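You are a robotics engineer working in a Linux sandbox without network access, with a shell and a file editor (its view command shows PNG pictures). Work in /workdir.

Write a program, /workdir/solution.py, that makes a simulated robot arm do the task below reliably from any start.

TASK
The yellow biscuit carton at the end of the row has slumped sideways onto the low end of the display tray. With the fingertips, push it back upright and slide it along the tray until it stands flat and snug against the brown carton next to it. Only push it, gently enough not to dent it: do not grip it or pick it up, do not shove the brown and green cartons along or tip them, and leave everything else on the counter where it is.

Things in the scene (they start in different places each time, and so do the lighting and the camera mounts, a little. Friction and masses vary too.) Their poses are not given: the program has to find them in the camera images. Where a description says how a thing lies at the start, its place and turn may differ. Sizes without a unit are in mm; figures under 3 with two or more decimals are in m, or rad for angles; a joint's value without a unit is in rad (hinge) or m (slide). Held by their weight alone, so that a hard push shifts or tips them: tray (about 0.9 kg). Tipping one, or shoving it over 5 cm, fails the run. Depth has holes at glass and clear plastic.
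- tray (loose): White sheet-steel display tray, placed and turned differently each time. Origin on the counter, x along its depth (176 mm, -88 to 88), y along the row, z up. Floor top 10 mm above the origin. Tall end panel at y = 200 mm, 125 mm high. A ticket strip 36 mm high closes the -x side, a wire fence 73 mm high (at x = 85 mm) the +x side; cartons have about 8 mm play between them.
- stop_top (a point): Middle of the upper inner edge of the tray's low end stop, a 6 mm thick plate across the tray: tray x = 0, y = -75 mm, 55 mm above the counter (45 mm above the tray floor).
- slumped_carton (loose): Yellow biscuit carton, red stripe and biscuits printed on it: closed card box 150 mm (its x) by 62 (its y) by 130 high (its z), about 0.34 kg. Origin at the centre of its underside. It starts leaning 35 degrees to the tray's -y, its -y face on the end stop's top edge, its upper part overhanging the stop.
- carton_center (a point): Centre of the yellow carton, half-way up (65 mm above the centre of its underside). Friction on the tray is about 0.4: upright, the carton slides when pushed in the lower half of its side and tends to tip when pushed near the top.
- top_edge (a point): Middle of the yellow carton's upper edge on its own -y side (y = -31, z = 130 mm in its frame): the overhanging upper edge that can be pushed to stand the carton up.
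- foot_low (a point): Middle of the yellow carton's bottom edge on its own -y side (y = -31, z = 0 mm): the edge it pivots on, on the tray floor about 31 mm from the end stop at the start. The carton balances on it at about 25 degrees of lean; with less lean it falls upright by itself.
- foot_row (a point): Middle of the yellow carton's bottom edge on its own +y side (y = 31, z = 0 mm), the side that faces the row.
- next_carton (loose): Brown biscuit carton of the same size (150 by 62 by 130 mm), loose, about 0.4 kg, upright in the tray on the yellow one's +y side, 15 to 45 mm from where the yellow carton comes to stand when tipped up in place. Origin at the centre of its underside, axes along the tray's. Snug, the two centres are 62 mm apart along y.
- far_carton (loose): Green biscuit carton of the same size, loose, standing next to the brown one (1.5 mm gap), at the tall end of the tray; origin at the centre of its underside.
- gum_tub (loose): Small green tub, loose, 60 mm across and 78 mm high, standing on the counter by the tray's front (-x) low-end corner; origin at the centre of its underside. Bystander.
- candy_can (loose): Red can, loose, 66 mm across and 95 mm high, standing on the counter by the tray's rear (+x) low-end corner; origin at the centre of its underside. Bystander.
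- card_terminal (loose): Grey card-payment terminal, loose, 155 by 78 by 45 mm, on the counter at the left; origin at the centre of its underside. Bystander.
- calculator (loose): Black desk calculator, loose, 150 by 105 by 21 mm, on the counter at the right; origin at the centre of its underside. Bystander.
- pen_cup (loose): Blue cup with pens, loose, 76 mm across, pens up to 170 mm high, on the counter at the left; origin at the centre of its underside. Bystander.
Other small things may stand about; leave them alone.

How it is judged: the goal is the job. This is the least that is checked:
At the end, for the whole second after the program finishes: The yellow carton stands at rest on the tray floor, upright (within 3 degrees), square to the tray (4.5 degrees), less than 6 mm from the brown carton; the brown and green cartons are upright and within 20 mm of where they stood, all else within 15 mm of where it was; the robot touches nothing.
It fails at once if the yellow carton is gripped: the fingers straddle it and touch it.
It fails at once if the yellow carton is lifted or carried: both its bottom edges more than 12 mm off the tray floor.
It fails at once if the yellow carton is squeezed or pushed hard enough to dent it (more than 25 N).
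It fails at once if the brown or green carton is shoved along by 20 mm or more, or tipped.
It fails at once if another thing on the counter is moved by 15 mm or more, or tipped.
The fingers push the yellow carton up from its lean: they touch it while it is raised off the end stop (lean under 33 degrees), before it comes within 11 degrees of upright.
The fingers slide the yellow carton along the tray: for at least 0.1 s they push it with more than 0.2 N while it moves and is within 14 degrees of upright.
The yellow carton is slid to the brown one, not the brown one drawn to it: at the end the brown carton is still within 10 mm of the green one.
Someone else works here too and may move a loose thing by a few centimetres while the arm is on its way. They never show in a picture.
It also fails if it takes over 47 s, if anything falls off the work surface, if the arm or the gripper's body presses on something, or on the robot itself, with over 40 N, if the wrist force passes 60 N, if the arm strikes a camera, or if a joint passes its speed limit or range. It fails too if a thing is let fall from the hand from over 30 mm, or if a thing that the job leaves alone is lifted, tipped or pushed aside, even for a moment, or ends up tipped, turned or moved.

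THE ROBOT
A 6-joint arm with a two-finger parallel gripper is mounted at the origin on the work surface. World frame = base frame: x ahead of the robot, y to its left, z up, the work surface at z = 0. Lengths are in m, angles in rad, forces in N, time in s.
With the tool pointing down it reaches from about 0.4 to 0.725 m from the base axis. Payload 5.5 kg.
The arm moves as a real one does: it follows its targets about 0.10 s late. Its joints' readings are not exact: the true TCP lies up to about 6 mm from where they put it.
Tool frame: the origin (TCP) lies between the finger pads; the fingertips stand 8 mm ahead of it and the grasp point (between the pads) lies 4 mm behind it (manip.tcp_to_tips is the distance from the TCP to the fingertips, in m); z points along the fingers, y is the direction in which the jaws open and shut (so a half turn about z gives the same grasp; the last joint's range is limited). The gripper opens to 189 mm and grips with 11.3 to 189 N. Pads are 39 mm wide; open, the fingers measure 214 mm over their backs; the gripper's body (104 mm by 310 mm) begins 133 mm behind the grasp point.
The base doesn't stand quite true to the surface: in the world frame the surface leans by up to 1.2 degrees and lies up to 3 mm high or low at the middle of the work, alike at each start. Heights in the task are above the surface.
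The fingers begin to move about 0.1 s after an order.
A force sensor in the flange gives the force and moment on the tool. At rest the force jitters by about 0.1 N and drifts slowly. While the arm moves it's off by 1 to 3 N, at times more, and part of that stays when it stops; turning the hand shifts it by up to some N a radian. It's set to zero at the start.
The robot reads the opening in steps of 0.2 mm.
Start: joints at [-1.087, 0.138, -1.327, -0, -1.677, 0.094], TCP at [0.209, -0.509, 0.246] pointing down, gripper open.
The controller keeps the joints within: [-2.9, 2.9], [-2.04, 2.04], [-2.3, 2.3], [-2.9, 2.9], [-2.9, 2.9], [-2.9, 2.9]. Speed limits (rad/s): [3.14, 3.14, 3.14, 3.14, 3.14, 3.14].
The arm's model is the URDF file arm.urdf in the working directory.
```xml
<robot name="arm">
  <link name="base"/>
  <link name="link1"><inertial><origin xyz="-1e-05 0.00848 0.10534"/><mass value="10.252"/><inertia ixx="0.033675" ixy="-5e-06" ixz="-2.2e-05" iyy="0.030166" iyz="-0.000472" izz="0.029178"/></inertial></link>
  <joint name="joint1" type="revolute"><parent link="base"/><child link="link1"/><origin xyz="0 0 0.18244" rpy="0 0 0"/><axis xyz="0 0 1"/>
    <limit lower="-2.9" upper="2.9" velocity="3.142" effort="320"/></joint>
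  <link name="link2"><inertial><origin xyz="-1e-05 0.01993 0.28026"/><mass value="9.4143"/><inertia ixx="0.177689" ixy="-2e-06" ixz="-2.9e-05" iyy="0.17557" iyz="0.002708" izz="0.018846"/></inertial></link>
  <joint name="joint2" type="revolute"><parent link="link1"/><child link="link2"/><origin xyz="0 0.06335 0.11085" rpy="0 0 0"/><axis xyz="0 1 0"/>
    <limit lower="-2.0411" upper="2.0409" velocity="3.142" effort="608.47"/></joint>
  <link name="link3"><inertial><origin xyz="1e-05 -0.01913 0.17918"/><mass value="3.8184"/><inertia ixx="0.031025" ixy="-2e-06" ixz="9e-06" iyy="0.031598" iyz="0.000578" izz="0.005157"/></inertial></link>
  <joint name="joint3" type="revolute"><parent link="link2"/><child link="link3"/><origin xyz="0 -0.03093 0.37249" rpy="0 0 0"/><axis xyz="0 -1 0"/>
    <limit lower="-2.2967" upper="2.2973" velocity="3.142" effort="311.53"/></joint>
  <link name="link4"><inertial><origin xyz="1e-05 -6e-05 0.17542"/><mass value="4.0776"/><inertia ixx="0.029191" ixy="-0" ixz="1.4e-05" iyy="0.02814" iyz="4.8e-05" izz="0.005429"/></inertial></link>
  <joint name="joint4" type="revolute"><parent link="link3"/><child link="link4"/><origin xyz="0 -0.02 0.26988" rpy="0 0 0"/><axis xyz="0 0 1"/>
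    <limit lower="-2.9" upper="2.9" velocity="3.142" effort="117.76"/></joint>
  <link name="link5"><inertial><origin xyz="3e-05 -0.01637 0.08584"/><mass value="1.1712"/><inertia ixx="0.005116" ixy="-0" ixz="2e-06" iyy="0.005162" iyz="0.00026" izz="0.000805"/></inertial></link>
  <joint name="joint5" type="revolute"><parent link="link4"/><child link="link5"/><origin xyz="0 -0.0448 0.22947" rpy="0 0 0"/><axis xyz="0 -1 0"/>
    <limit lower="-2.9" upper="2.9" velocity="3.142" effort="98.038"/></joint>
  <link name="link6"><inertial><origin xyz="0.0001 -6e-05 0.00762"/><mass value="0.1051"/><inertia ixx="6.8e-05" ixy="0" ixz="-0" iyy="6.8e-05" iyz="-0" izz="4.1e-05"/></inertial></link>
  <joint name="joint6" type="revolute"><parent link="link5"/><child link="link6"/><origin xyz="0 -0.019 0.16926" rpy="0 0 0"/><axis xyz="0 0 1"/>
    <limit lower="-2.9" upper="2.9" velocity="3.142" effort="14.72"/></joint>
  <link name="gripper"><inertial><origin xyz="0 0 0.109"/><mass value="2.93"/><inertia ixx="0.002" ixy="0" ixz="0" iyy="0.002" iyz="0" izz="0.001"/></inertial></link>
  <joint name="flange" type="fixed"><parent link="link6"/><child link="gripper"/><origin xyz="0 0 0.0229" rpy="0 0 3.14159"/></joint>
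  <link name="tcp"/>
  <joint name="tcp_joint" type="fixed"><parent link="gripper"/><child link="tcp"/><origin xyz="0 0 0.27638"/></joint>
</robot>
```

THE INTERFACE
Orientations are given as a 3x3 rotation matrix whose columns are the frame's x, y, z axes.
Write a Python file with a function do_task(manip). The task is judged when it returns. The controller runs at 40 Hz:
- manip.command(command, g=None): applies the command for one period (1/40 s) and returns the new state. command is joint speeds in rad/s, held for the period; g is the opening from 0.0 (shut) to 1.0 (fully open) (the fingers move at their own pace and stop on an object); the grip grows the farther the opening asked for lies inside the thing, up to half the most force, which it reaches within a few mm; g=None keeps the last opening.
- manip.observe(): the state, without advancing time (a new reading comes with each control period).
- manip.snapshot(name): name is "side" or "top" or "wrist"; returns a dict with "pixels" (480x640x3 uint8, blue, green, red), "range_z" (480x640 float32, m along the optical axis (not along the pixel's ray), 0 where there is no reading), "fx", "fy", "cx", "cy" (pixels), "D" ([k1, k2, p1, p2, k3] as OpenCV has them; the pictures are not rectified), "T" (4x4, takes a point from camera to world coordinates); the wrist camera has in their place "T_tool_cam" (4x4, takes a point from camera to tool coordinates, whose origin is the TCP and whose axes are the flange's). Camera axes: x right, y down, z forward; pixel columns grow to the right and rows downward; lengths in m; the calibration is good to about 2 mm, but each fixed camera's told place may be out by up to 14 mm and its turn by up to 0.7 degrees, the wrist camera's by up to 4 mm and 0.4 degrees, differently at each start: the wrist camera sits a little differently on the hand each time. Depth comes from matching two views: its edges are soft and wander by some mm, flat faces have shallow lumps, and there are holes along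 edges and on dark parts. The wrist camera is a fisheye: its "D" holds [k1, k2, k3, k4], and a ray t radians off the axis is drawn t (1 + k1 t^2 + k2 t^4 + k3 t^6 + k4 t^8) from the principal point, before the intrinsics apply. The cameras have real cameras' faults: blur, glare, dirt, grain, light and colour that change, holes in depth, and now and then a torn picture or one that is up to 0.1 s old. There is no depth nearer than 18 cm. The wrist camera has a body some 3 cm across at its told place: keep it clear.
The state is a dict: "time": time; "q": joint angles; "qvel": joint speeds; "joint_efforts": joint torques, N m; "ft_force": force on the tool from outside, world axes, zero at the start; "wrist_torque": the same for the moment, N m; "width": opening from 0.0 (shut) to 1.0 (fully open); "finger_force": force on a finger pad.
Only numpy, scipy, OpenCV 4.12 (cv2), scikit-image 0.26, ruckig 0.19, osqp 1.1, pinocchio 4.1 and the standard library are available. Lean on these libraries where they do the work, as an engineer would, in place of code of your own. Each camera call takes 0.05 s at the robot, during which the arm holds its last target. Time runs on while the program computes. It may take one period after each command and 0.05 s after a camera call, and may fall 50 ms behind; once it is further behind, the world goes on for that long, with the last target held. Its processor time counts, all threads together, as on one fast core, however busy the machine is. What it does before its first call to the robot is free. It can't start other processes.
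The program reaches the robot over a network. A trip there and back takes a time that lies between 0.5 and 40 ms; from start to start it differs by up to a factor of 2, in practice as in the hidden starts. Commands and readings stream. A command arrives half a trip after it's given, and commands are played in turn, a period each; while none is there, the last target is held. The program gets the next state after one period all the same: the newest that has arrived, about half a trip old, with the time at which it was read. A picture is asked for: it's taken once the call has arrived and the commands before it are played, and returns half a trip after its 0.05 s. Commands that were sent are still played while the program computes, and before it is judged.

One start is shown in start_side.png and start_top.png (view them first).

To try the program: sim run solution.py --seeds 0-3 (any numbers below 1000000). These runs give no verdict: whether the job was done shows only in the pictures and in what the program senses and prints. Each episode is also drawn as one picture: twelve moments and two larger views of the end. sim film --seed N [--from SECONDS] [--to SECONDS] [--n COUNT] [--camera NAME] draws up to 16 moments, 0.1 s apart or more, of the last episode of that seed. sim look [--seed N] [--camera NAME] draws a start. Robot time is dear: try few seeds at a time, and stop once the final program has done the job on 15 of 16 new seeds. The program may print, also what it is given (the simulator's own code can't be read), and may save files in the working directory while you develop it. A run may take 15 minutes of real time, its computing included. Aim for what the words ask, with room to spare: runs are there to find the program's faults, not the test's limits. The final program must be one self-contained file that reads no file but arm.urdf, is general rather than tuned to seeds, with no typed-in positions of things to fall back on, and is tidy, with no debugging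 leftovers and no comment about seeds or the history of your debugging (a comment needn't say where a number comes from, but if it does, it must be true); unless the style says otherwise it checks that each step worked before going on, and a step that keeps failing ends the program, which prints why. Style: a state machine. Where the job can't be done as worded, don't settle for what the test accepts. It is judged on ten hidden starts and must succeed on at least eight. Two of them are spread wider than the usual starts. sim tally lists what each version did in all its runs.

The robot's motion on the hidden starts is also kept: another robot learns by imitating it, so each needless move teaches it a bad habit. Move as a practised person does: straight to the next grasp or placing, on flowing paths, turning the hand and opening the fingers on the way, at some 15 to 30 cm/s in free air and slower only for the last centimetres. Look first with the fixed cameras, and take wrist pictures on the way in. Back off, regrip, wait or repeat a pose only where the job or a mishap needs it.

View /workdir/start_side.png

View /workdir/start_top.png

```bash
cd /workdir; ls -la; cat arm.urdf; sim --help; sim run --help; sim look --help; sim film --help; nproc; python -V
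```

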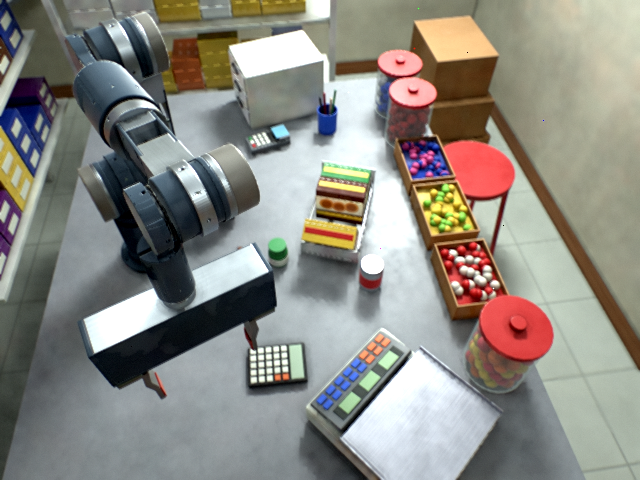

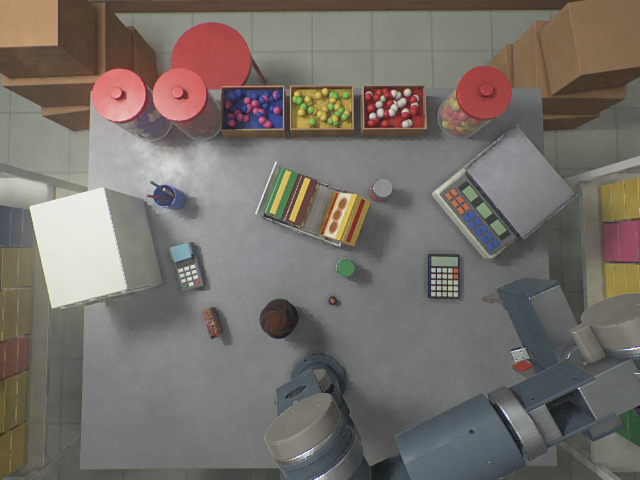

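```text
total 940
drwxr-xr-x  3 agent agent   4096 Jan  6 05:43 .
drwxr-xr-x 23 root  root    4096 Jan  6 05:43 ..
-rw-r--r--  1 agent agent   3053 Jan  1  1970 arm.urdf
drwxr-xr-x  2 agent agent   4096 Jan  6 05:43 pics
-rw-r--r--  1 agent agent 473062 Jan  1  1970 start_side.png
-rw-r--r--  1 agent agent 467993 Jan  1  1970 start_top.png
<robot name="arm">
  <link name="base"/>
  <link name="link1"><inertial><origin xyz="-1e-05 0.00848 0.10534"/><mass value="10.252"/><inertia ixx="0.033675" ixy="-5e-06" ixz="-2.2e-05" iyy="0.030166" iyz="-0.000472" izz="0.029178"/></inertial></link>
  <joint name="joint1" type="revolute"><parent link="base"/><child link="link1"/><origin xyz="0 0 0.18244" rpy="0 0 0"/><axis xyz="0 0 1"/>
    <limit lower="-2.9" upper="2.9" velocity="3.142" effort="320"/></joint>
  <link name="link2"><inertial><origin xyz="-1e-05 0.01993 0.28026"/><mass value="9.4143"/><inertia ixx="0.177689" ixy="-2e-06" ixz="-2.9e-05" iyy="0.17557" iyz="0.002708" izz="0.018846"/></inertial></link>
  <joint name="joint2" type="revolute"><parent link="link1"/><child link="link2"/><origin xyz="0 0.06335 0.11085" rpy="0 0 0"/><axis xyz="0 1 0"/>
    <limit lower="-2.0411" upper="2.0409" velocity="3.142" effort="608.47"/></joint>
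  <link name="link3"><inertial><origin xyz="1e-05 -0.01913 0.17918"/><mass value="3.8184"/><inertia ixx="0.031025" ixy="-2e-06" ixz="9e-06" iyy="0.031598" iyz="0.000578" izz="0.005157"/></inertial></link>
  <joint name="joint3" type="revolute"><parent link="link2"/><child link="link3"/><origin xyz="0 -0.03093 0.37249" rpy="0 0 0"/><axis xyz="0 -1 0"/>
    <limit lower="-2.2967" upper="2.2973" velocity="3.142" effort="311.53"/></joint>
  <link name="link4"><inertial><origin xyz="1e-05 -6e-05 0.17542"/><mass value="4.0776"/><inertia ixx="0.029191" ixy="-0" ixz="1.4e-05" iyy="0.02814" iyz="4.8e-05" izz="0.005429"/></inertial></link>
  <joint name="joint4" type="revolute"><parent link="link3"/><child link="link4"/><origin xyz="0 -0.02 0.26988" rpy="0 0 0"/><axis xyz="0 0 1"/>
    <limit lower="-2.9" upper="2.9" velocity="3.142" effort="117.76"/></joint>
  <link name="link5"><inertial><origin xyz="3e-05 -0.01637 0.08584"/><mass value="1.1712"/><inertia ixx="0.005116" ixy="-0" ixz="2e-06" iyy="0.005162" iyz="0.00026" izz="0.000805"/></inertial></link>
  <joint name="joint5" type="revolute"><parent link="link4"/><child link="link5"/><origin xyz="0 -0.0448 0.22947" rpy="0 0 0"/><axis xyz="0 -1 0"/>
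    <limit lower="-2.9" upper="2.9" velocity="3.142" effort="98.038"/></joint>
  <link name="link6"><inertial><origin xyz="0.0001 -6e-05 0.00762"/><mass value="0.1051"/><inertia ixx="6.8e-05" ixy="0" ixz="-0" iyy="6.8e-05" iyz="-0" izz="4.1e-05"/></inertial></link>
  <joint name="joint6" type="revolute"><parent link="link5"/><child link="link6"/><origin xyz="0 -0.019 0.16926" rpy="0 0 0"/><axis xyz="0 0 1"/>
    <limit lower="-2.9" upper="2.9" velocity="3.142" effort="14.72"/></joint>
  <link name="gripper"><inertial><origin xyz="0 0 0.109"/><mass value="2.93"/><inertia ixx="0.002" ixy="0" ixz="0" iyy="0.002" iyz="0" izz="0.001"/></inertial></link>
  <joint name="flange" type="fixed"><parent link="link6"/><child link="gripper"/><origin xyz="0 0 0.0229" rpy="0 0 3.14159"/></joint>
  <link name="tcp"/>
  <joint name="tcp_joint" type="fixed"><parent link="gripper"/><child link="tcp"/><origin xyz="0 0 0.27638"/></joint>
</robot>usage: sim [-h] {run,look,film,tally} ...

positional arguments:
  {run,look,film,tally}

options:
  -h, --help            show this help message and exit
usage: sim run [-h] [--seeds SEEDS] [--film] program

positional arguments:
  program

options:
  -h, --help     show this help message and exit
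  --seeds SEEDS
  --film
usage: sim look [-h] [--seed SEED] [--camera CAMERA]

options:
  -h, --help       show this help message and exit
  --seed SEED
  --camera CAMERA
usage: sim film [-h] [--seed SEED] [--from START] [--to STOP] [--n N]
                [--camera CAMERA]

options:
  -h, --help       show this help message and exit
  --seed SEED
  --from START
  --to STOP
  --n N
  --camera CAMERA
4
Python 3.13.15
```

```bash
cd /workdir; mkdir -p dev data; cat > dev/cap.py <<'E'
import pickle, numpy as np, os, glob
def do_task(manip):
    d={n:manip.snapshot(n) for n in ("top","side","wrist")}
    d['top2']=manip.snapshot('top')
    d['state']=manip.observe()
    print(d['state'], manip.tcp_to_tips, [a for a in dir(manip) if not a.startswith('_')])
    for n in ("top","side","wrist"):
        print(n,{k:(np.round(v,3).tolist()) for k,v in d[n].items() if k not in('pixels','range_z')})
    i=len(glob.glob('data/cap*.pkl'))
    pickle.dump(d,open(f'data/cap{i}.pkl','wb'))
E
for s in 0 1 2 3; do sim run dev/cap.py --seeds $s; done; ls data pics
```

```text
seed 0: ran (1.52 s)
  peaks (forces smoothed over 0.04 s; joint_speed as a share of its limit): {'wrist_N': 0.05, 'joint_speed': 0.0}
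  printed:
    {'time': 0.2167, 'q': array([-1.08739387e+00,  1.37990520e-01, -1.32775914e+00,  9.01314236e-05,
           -1.67662736e+00,  9.36215074e-02]), 'qvel': array([-7.03500584e-05, -3.54744568e-04, -2.15284267e-03, -4.87846612e-04,
            1.85215243e-03, -8.89731885e-04]), 'joint_efforts': array([-9.37466199e-02, -7.49593600e+01,  4.42050755e+01, -3.57358559e+00,
           -1.00978589e-01,  1.69383688e-02]), 'ft_force': array([-0.05573348,  0.0859535 , -0.05593252]), 'wrist_torque': array([-0.00301028,  0.00700328, -0.00136374]), 'finger_force': 0.0, 'width': 0.999909843020789} 0.008 ['IKError', 'command', 'observe', 'snapshot', 'tcp_to_tips']
    top {'fx': 366.73, 'fy': 366.79, 'cx': 320.78, 'cy': 231.74, 'D': [-0.033, 0.037, -0.0, 0.0, -0.013], 'T': [[-0.013, -0.995, 0.098, 0.405], [-1.0, 0.012, -0.016, 0.009], [0.015, -0.099, -0.995, 1.234], [0.0, 0.0, 0.0, 1.0]]}
    side {'fx': 489.59, 'fy': 489.59, 'cx': 316.41, 'cy': 217.19, 'D': [0.0, 0.0, 0.0, 0.0, 0.0], 'T': [[0.992, -0.087, 0.093, 0.371], [-0.127, -0.746, 0.653, -0.962], [0.013, -0.66, -0.751, 1.193], [0.0, 0.0, 0.0, 1.0]]}
    wrist {'fx': 217.093, 'fy': 193.213, 'cx': 317.78, 'cy': 244.66, 'D': [-0.015, -0.031, 0.01, -0.001], 'T_tool_cam': [[0.0, -0.969, -0.246, 0.09], [1.0, 0.0, -0.0, -0.008], [0.0, -0.246, 0.969, -0.237], [0.0, 0.0, 0.0, 1.0]]}
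1 run
seed 1: ran (1.52 s)
  peaks (forces smoothed over 0.04 s; joint_speed as a share of its limit): {'wrist_N': 0.05, 'joint_speed': 0.0}
  printed:
    {'time': 0.2167, 'q': array([-1.08740794e+00,  1.37998286e-01, -1.32784151e+00,  1.17220825e-04,
           -1.67670979e+00,  9.35618171e-02]), 'qvel': array([-8.74666317e-04,  8.54956355e-04, -1.30348420e-03, -1.80062466e-04,
           -1.69869086e-03, -6.56796594e-05]), 'joint_efforts': array([-8.78930435e-02, -7.49749889e+01,  4.41672300e+01, -3.61607989e+00,
           -1.13072933e-01, -5.73288740e-03]), 'ft_force': array([0.01650838, 0.08689952, 0.18445744]), 'wrist_torque': array([-0.00018095,  0.00343496, -0.00203173]), 'finger_force': 0.0, 'width': 0.999909843020789} 0.008 ['IKError', 'command', 'observe', 'snapshot', 'tcp_to_tips']
    top {'fx': 366.73, 'fy': 366.79, 'cx': 320.78, 'cy': 231.74, 'D': [-0.033, 0.037, -0.0, 0.0, -0.013], 'T': [[-0.02, -0.994, 0.109, 0.377], [-1.0, 0.019, -0.007, 0.023], [0.005, -0.109, -0.994, 1.248], [0.0, 0.0, 0.0, 1.0]]}
    side {'fx': 489.59, 'fy': 489.59, 'cx': 316.41, 'cy': 217.19, 'D': [0.0, 0.0, 0.0, 0.0, 0.0], 'T': [[0.988, -0.125, 0.096, 0.37], [-0.157, -0.75, 0.643, -0.948], [-0.008, -0.65, -0.76, 1.208], [0.0, 0.0, 0.0, 1.0]]}
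    wrist {'fx': 217.093, 'fy': 193.213, 'cx': 317.78, 'cy': 244.66, 'D': [-0.015, -0.031, 0.01, -0.001], 'T_tool_cam': [[0.0, -0.969, -0.246, 0.09], [1.0, 0.0, -0.0, -0.008], [0.0, -0.246, 0.969, -0.237], [0.0, 0.0, 0.0, 1.0]]}
1 run
seed 2: ran (1.52 s)
  peaks (forces smoothed over 0.04 s; joint_speed as a share of its limit): {'wrist_N': 0.05, 'joint_speed': 0.0}
  printed:
    {'time': 0.2167, 'q': array([-1.08739729e+00,  1.37980057e-01, -1.32784965e+00,  1.18679217e-04,
           -1.67668355e+00,  9.35831719e-02]), 'qvel': array([-0.00056018, -0.00315968, -0.00427986, -0.00203087,  0.00187028,
            0.00014812]), 'joint_efforts': array([-8.90007570e-02, -7.49725814e+01,  4.41869242e+01, -3.59287890e+00,
           -1.11375225e-01, -1.19539545e-02]), 'ft_force': array([-0.04385095,  0.18051912,  0.0524172 ]), 'wrist_torque': array([0.00631694, 0.00416851, 0.00390075]), 'finger_force': 0.0, 'width': 0.999909843020789} 0.008 ['IKError', 'command', 'observe', 'snapshot', 'tcp_to_tips']
    top {'fx': 366.73, 'fy': 366.79, 'cx': 320.78, 'cy': 231.74, 'D': [-0.033, 0.037, -0.0, 0.0, -0.013], 'T': [[0.013, -0.994, 0.107, 0.396], [-0.999, -0.017, -0.036, 0.036], [0.038, -0.107, -0.994, 1.262], [0.0, 0.0, 0.0, 1.0]]}
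    side {'fx': 489.59, 'fy': 489.59, 'cx': 316.41, 'cy': 217.19, 'D': [0.0, 0.0, 0.0, 0.0, 0.0], 'T': [[0.989, -0.092, 0.112, 0.369], [-0.143, -0.762, 0.631, -0.939], [0.028, -0.641, -0.767, 1.231], [0.0, 0.0, 0.0, 1.0]]}
    wrist {'fx': 217.093, 'fy': 193.213, 'cx': 317.78, 'cy': 244.66, 'D': [-0.015, -0.031, 0.01, -0.001], 'T_tool_cam': [[0.0, -0.969, -0.246, 0.09], [1.0, 0.0, -0.0, -0.008], [0.0, -0.246, 0.969, -0.237], [0.0, 0.0, 0.0, 1.0]]}
1 run
seed 3: ran (1.52 s)
  peaks (forces smoothed over 0.04 s; joint_speed as a share of its limit): {'wrist_N': 0.05, 'joint_speed': 0.0}
  printed:
    {'time': 0.2167, 'q': array([-1.08743347e+00,  1.37961994e-01, -1.32781868e+00,  1.17907175e-04,
           -1.67670717e+00,  9.36110394e-02]), 'qvel': array([-0.00134408,  0.00036663, -0.00425568,  0.0022262 ,  0.00154776,
           -0.00066245]), 'joint_efforts': array([-1.07964970e-01, -7.49628266e+01,  4.41896906e+01, -3.61275210e+00,
           -9.92301559e-02,  1.46270924e-03]), 'ft_force': array([0.14928786, 0.14082446, 0.03044653]), 'wrist_torque': array([ 0.00047115,  0.00302653, -0.00039378]), 'finger_force': 0.0, 'width': 0.999909843020789} 0.008 ['IKError', 'command', 'observe', 'snapshot', 'tcp_to_tips']
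    top {'fx': 366.73, 'fy': 366.79, 'cx': 320.78, 'cy': 231.74, 'D': [-0.033, 0.037, -0.0, 0.0, -0.013], 'T': [[0.024, -0.997, 0.074, 0.408], [-1.0, -0.024, -0.008, 0.02], [0.01, -0.074, -0.997, 1.262], [0.0, 0.0, 0.0, 1.0]]}
    side {'fx': 489.59, 'fy': 489.59, 'cx': 316.41, 'cy': 217.19, 'D': [0.0, 0.0, 0.0, 0.0, 0.0], 'T': [[0.99, -0.093, 0.11, 0.35], [-0.141, -0.758, 0.636, -0.93], [0.024, -0.645, -0.763, 1.197], [0.0, 0.0, 0.0, 1.0]]}
    wrist {'fx': 217.093, 'fy': 193.213, 'cx': 317.78, 'cy': 244.66, 'D': [-0.015, -0.031, 0.01, -0.001], 'T_tool_cam': [[0.0, -0.969, -0.246, 0.09], [1.0, 0.0, -0.0, -0.008], [0.0, -0.246, 0.969, -0.237], [0.0, 0.0, 0.0, 1.0]]}
1 run
data:
cap0.pkl
cap1.pkl
cap2.pkl
cap3.pkl

pics:
```

```bash
cd /workdir; cat > dev/v.py <<'E'
import pickle,numpy as np,cv2
rows=[]
for i in range(4):
    d=pickle.load(open(f'data/cap{i}.pkl','rb'))
    r=[]
    for n,(x0,y0) in (('top',(230,130)),('side',(250,130))):
        im=d[n]['pixels'][y0:y0+170,x0:x0+180]; z=d[n]['range_z'][y0:y0+170,x0:x0+180]
        m=np.median(z[z>0]); zz=cv2.applyColorMap(np.clip((m+0.1-z)/0.3*255,0,255).astype('u1'),cv2.COLORMAP_TURBO); zz[z==0]=0
        r+=[im,zz]
    rows.append(cv2.resize(np.hstack(r),None,fx=2.4,fy=2.4,interpolation=cv2.INTER_CUBIC))
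cv2.imwrite('data/v.png',np.vstack(rows))
d=pickle.load(open(f'data/cap0.pkl','rb'))
cv2.imwrite('data/w.png',np.vstack([np.hstack([pickle.load(open(f'data/cap{i}.pkl','rb'))[n]['pixels'] for n in('top','side','wrist')]) for i in (1,2,3)]))
E
python dev/v.py; ls pics
```

View /workdir/data/v.png

View /workdir/data/w.png

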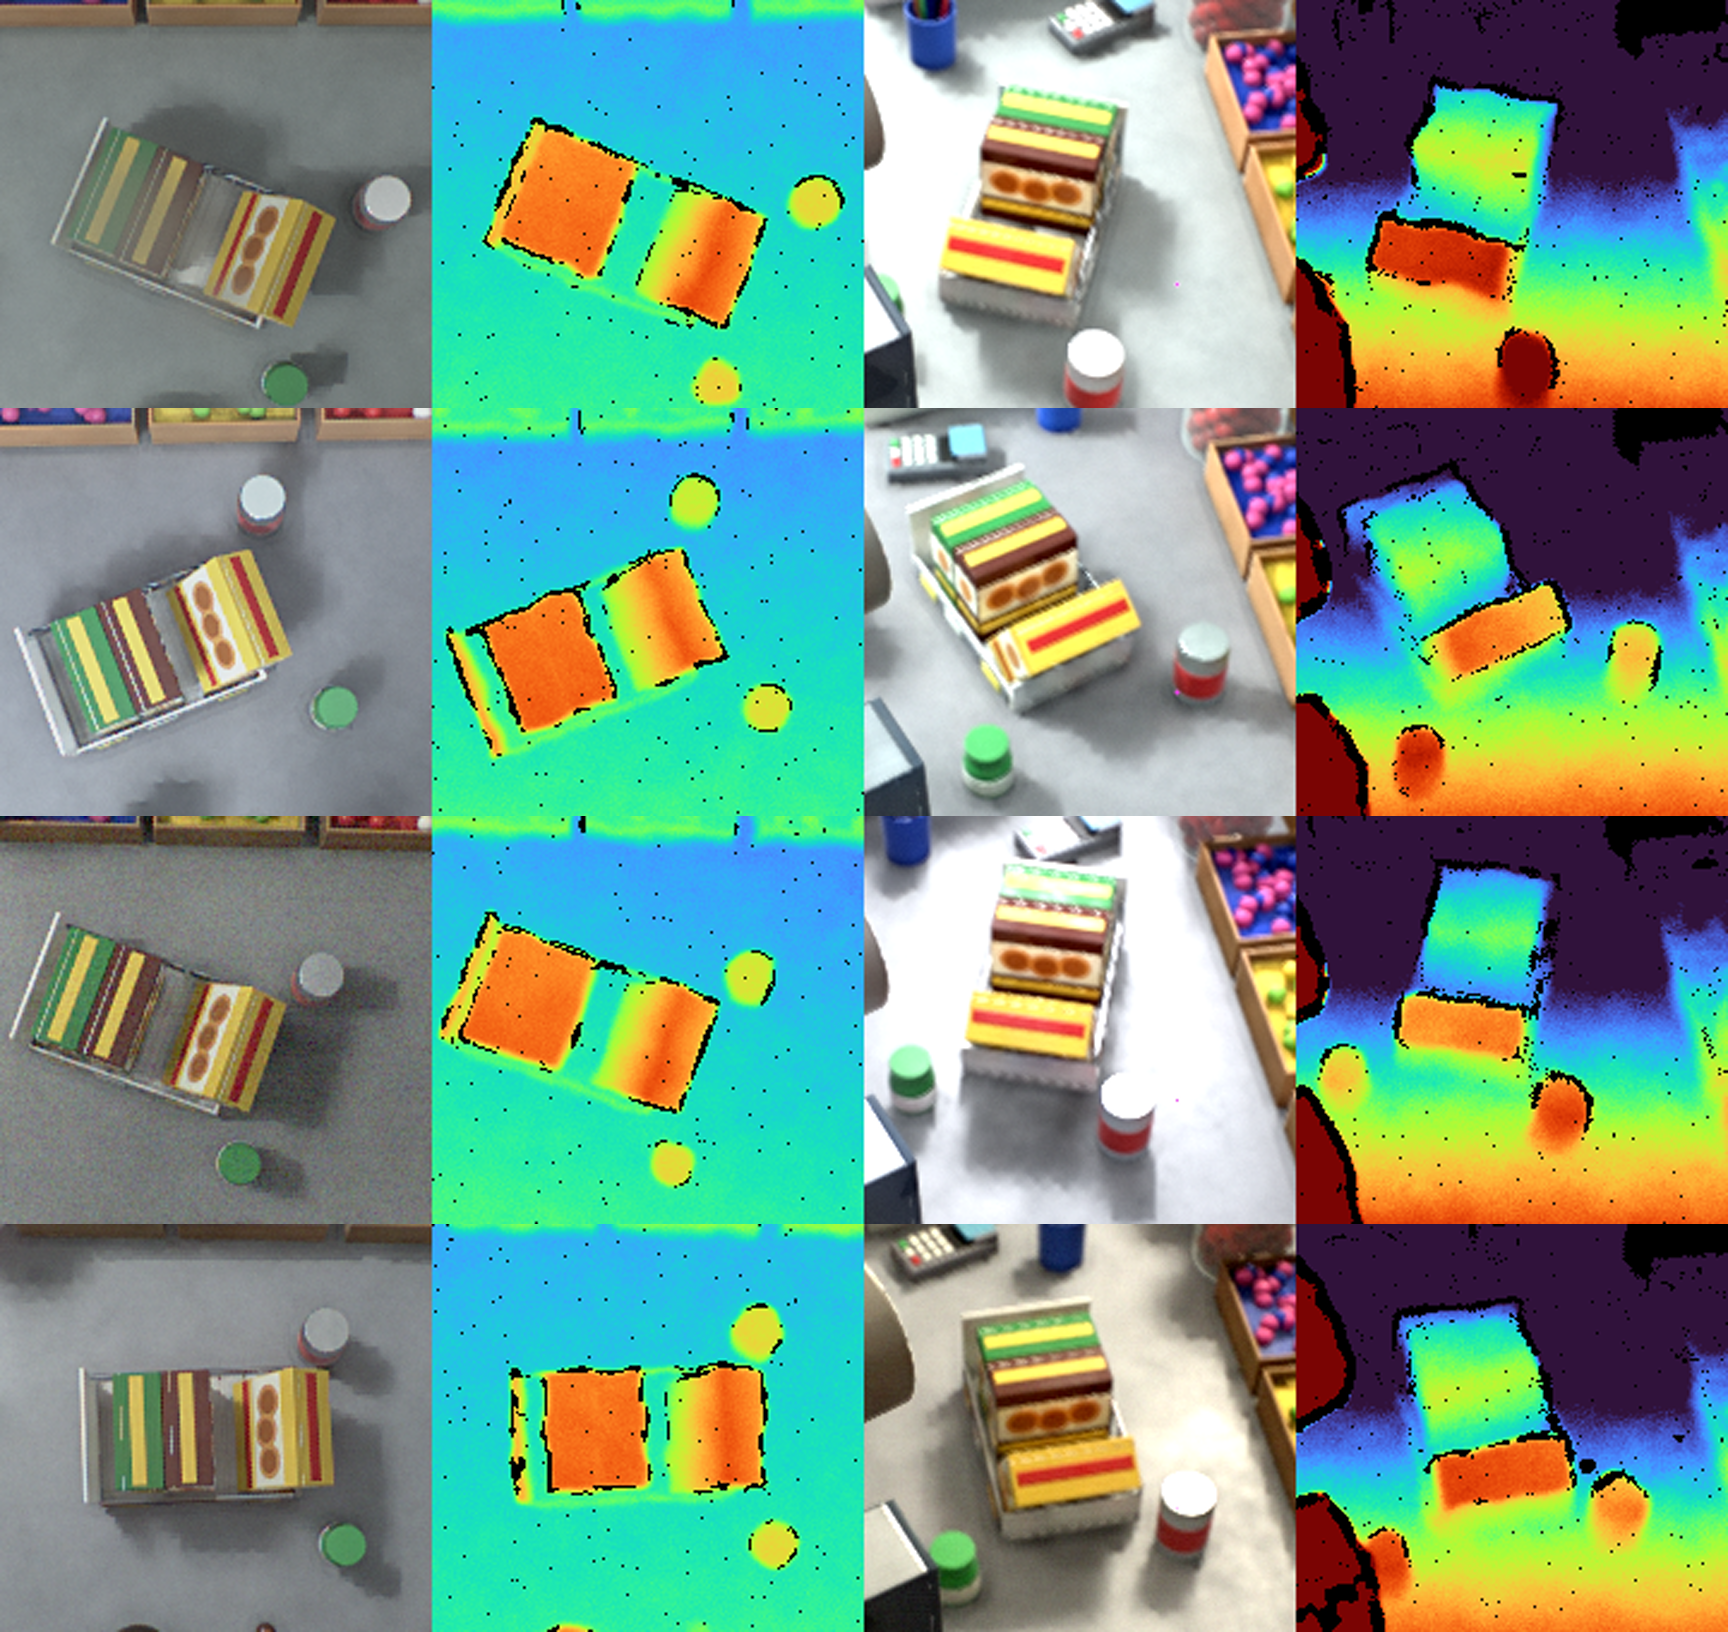

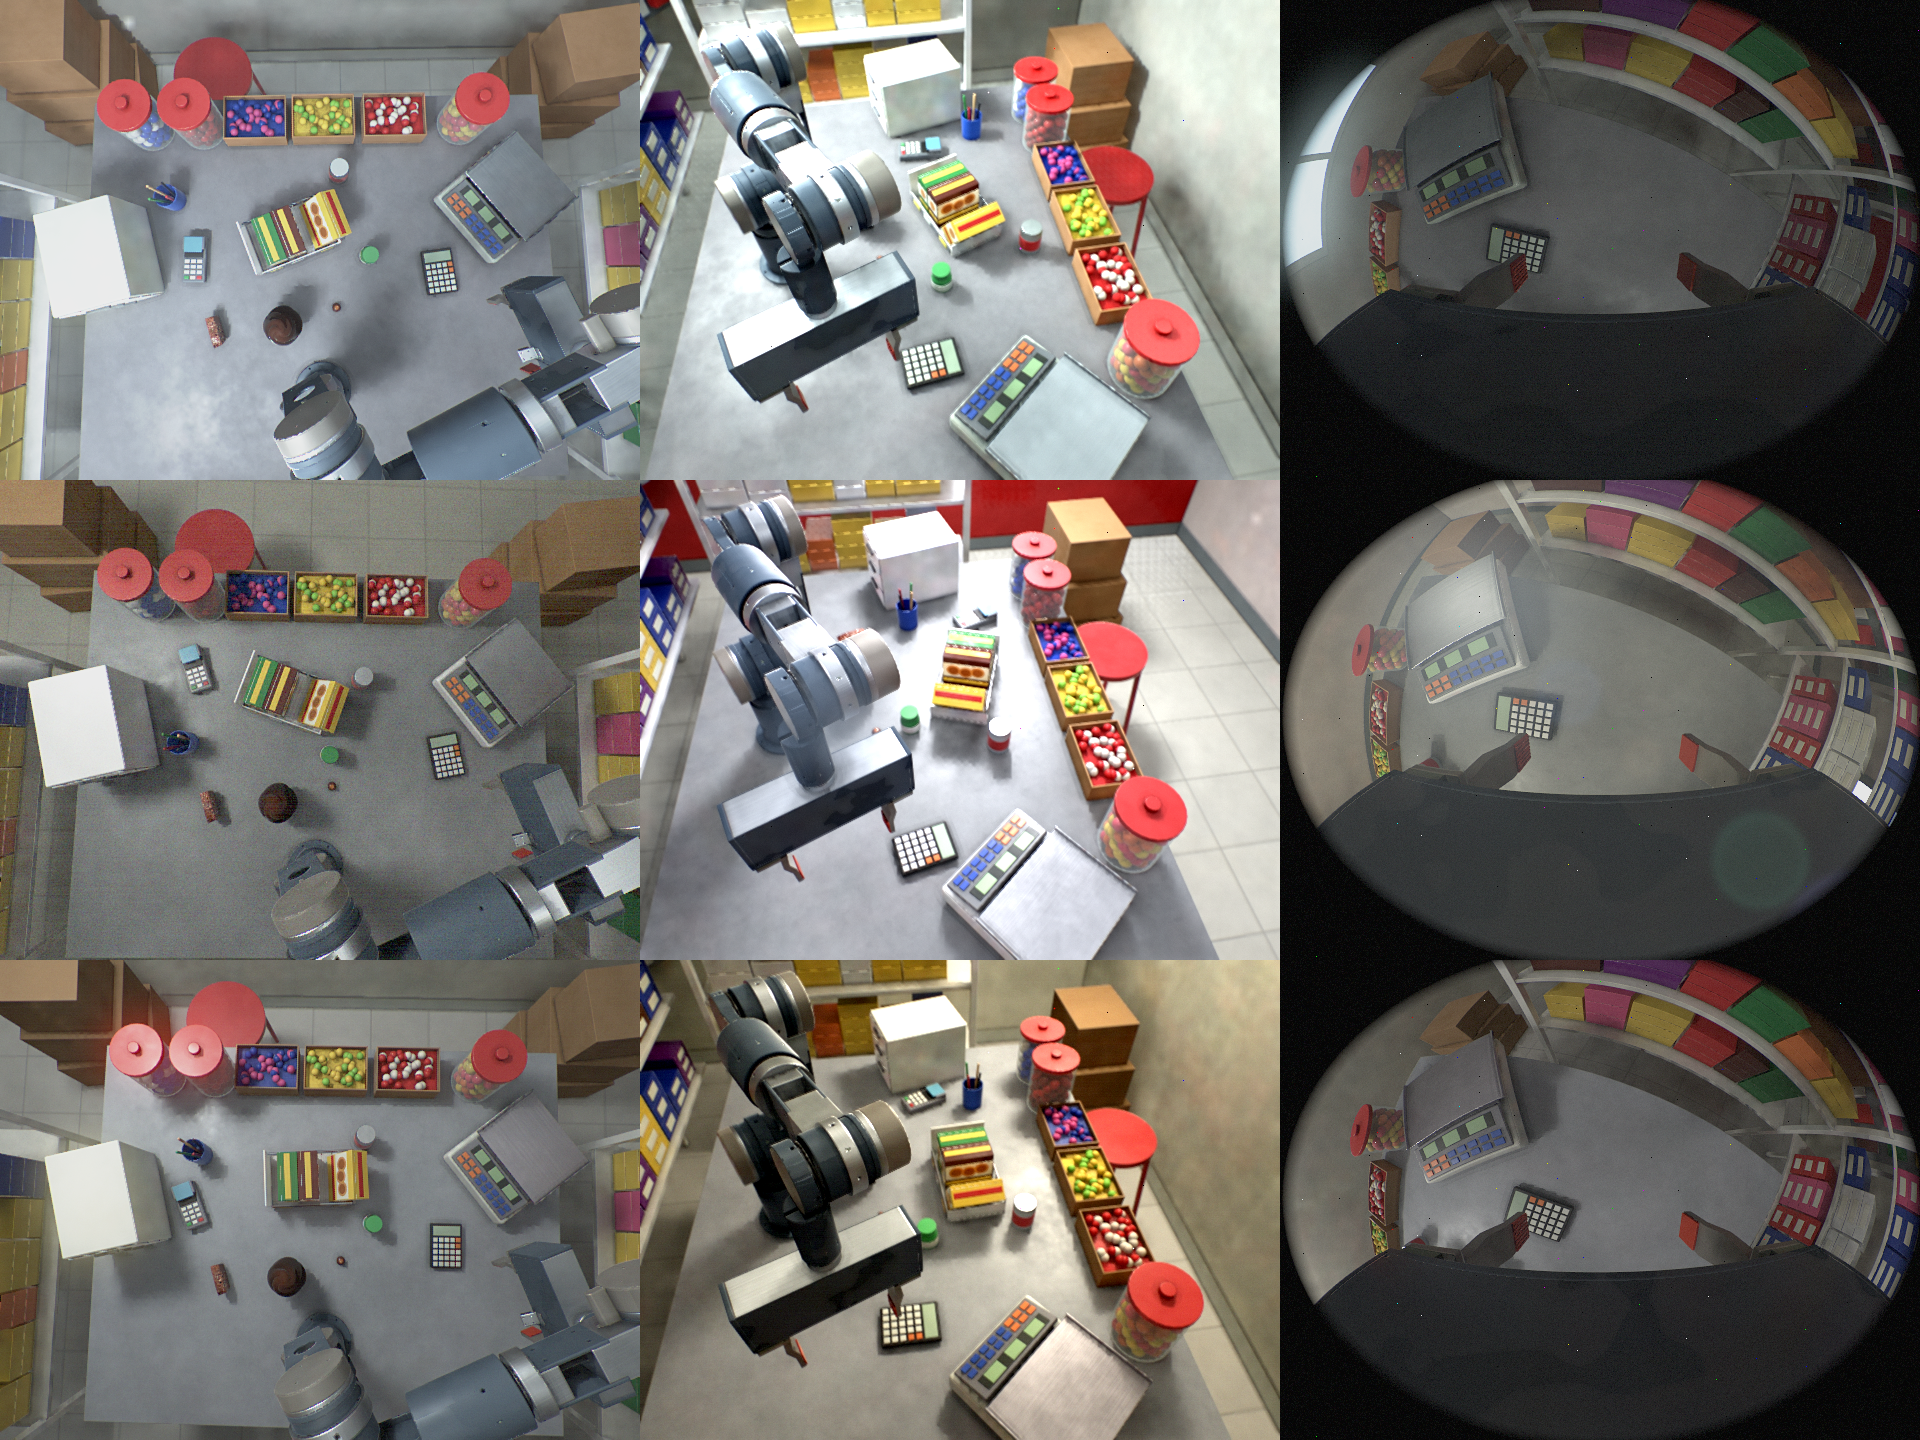

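```bash
cd /workdir; cat > dev/kin.py <<'E'
import pinocchio as pin, numpy as np
from scipy.spatial.transform import Rotation as Ro
m=pin.buildModelFromUrdf('arm.urdf'); d=m.createData(); f=m.getFrameId('tcp')
def fk(q):
    pin.framesForwardKinematics(m,d,q); return d.oMf[f].copy()
def R(h,t): return Ro.from_euler('ZY',[h,np.pi-t]).as_matrix()@np.diag([-1,-1,1])
def ik(q,p,Rr):
    for _ in range(4):
        T=fk(q); e=np.r_[p-T.translation,pin.log3(Rr@T.rotation.T)]
        q=q+np.linalg.solve(pin.computeFrameJacobian(m,d,q,f,pin.LOCAL_WORLD_ALIGNED),e)
    return q
if __name__=='__main__':
  q0=np.array([-1.087,0.138,-1.327,0,-1.677,0.094]); T=fk(q0); print(T); h0=np.arctan2(T.rotation[1,0],T.rotation[0,0]); print(h0,R(h0,0).round(2),R(np.pi/2,.5).round(2))
  for tilt in (20,30,40):
   for x in (0.5,0.65):
    for yaw in (-45,-25,0,25,45):
        q=q0.copy(); p1=np.array([x,-0.18,0.1])
        for s in np.linspace(0,1,60): q=ik(q,T.translation*(1-s)+p1*s,R(h0*(1-s)+s*np.radians(90+yaw),s*np.radians(tilt)))
        print(tilt,x,yaw,q.round(2))
E
python dev/kin.py
cat > dev/hm.py <<'E'
import pickle,numpy as np,cv2
out=[]
for i in range(4):
    s=pickle.load(open(f'data/cap{i}.pkl','rb'))['top']
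    v,u=np.nonzero(s['range_z']>0); K=np.array([[s['fx'],0,s['cx']],[0,s['fy'],s['cy']],[0,0,1]])
    n=cv2.undistortPoints(np.c_[u,v].astype('f4')[:,None],K,np.array(s['D']))[:,0]
    P=np.c_[n,np.ones(len(n))]*s['range_z'][v,u][:,None]; T=np.array(s['T']); P=P@T[:3,:3].T+T[:3,3]
    m=(abs(P[:,2])<.04)&(P[:,0]>.2)&(P[:,0]<.8)&(abs(P[:,1])<.45); A=np.c_[P[:,:2],np.ones(len(P))]; k=m
    for t in (.015,.008,.005,.004):
        c=np.linalg.lstsq(A[k],P[k,2],rcond=None)[0]; r=P[:,2]-A@c; k=m&(abs(r)<t)
    print(c,c@[.55,0,1],r[k].std())
    im=np.zeros((250,350),'f4')-.02; a=((1-P[:,0])/.004).astype(int); b=((.7-P[:,1])/.004).astype(int); ok=(a>=0)&(a<250)&(b>=0)&(b<350)
    np.maximum.at(im,(a[ok],b[ok]),r[ok])
    out.append(cv2.resize(cv2.applyColorMap(np.clip((im+.02)/.27*255,0,255).astype('u1'),cv2.COLORMAP_TURBO),None,fx=2.5,fy=2.5,interpolation=0))
    print('top h',np.median(r[(r>.13)&(r<.15)&(abs(P[:,1])<.2)&(P[:,0]>.45)&(P[:,0]<.75)]), 'bottle',r[(abs(P[:,1]-.1)<.1)&(P[:,0]>.2)&(P[:,0]<.36)].max())
cv2.imwrite('data/v.png',np.vstack([np.hstack(out[:2]),np.hstack(out[2:])]))
E
python dev/hm.py
```

View /workdir/data/v.png

```text
  R =
    0.380002    -0.924985 -0.000189474
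   -0.924985    -0.380002  0.000360597
-0.000405548  3.82331e-05           -1
  p =  0.209233 -0.508661   0.24643

-1.1809973541628938 [[ 0.38 -0.92  0.  ]
 [-0.92 -0.38 -0.  ]
 [ 0.    0.   -1.  ]] [[ 0.    1.    0.  ]
 [ 0.88 -0.    0.48]
 [ 0.48  0.   -0.88]]
20 0.5 -45 [-0.55 -0.   -1.78  0.35 -1.29 -1.42]
20 0.5 -25 [-0.56  0.15 -1.63  0.35 -1.42 -1.75]
20 0.5 0 [-0.52  0.31 -1.44  0.3  -1.57 -2.12]
20 0.5 25 [-0.44  0.45 -1.28  0.22 -1.69 -2.45]
20 0.5 45 [-0.37  0.52 -1.19  0.14 -1.75 -2.72]
20 0.65 -45 [-0.42  0.33 -1.41  0.34 -1.29 -1.28]
20 0.65 -25 [-0.44  0.48 -1.21  0.35 -1.46 -1.61]
20 0.65 0 [-0.42  0.68 -0.94  0.32 -1.67 -1.98]
20 0.65 25 [-0.36  0.88 -0.64  0.25 -1.87 -2.33]
20 0.65 45 [-0.31  1.03 -0.4   0.18 -2.01 -2.61]
30 0.5 -45 [-0.71  0.01 -1.82  0.54 -1.31 -1.64]
30 0.5 -25 [-0.7   0.22 -1.59  0.51 -1.49 -1.92]
30 0.5 0 [-0.62  0.45 -1.31  0.42 -1.69 -2.21]
30 0.5 25 [-0.51  0.64 -1.07  0.31 -1.86 -2.49]
30 0.5 45 [-0.41  0.75 -0.92  0.2  -1.96 -2.74]
30 0.65 -45 [-0.55  0.31 -1.48  0.54 -1.26 -1.48]
30 0.65 -25 [-0.56  0.53 -1.2   0.52 -1.49 -1.75]
30 0.65 0 [-0.51  0.82 -0.78  0.46 -1.79 -2.03]
30 0.65 25 [-0.43  1.25 -0.08  0.41 -2.18 -2.26]
30 0.65 45 [-1370.39  2281.92   719.13  2119.41   181.49  1974.47]
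40 0.5 -45 [-0.87  0.08 -1.83  0.71 -1.36 -1.85]
40 0.5 -25 [-0.82  0.33 -1.55  0.64 -1.57 -2.05]
40 0.5 0 [-0.7   0.61 -1.18  0.53 -1.81 -2.27]
40 0.5 25 [-0.57  0.85 -0.84  0.4  -2.04 -2.5 ]
40 0.5 45 [-0.44  1.   -0.6   0.27 -2.19 -2.72]
40 0.65 -45 [-0.67  0.33 -1.53  0.73 -1.27 -1.68]
40 0.65 -25 [-0.66  0.6  -1.18  0.68 -1.55 -1.87]
40 0.65 0 [-0.59  0.98 -0.61  0.61 -1.93 -2.05]
40 0.65 25 [-0.48  1.25 -0.2   0.47 -2.24 -2.34]
40 0.65 45 [-89.82  63.85  47.76  37.97  37.45  92.76]
[ 0.00924674 -0.01087844  0.00363141] 0.008717121901264804 0.0020397923509992196
top h 0.1387611308533635 bottle 0.1983053222841986
[ 0.00905942 -0.0038202  -0.00795722] -0.0029745442137776665 0.0020681066601259583
top h 0.1391988054317432 bottle 0.19905289661644257
[ 0.0160866  -0.0106764   0.00416194] 0.01300957038601824 0.00206529256325907
top h 0.13928302603322557 bottle 0.19804281206238586
[ 0.00873442 -0.02107909 -0.00030477] 0.00449916198243954 0.0020464482954103093
top h 0.14025006387280753 bottle 0.1999394249076032
```

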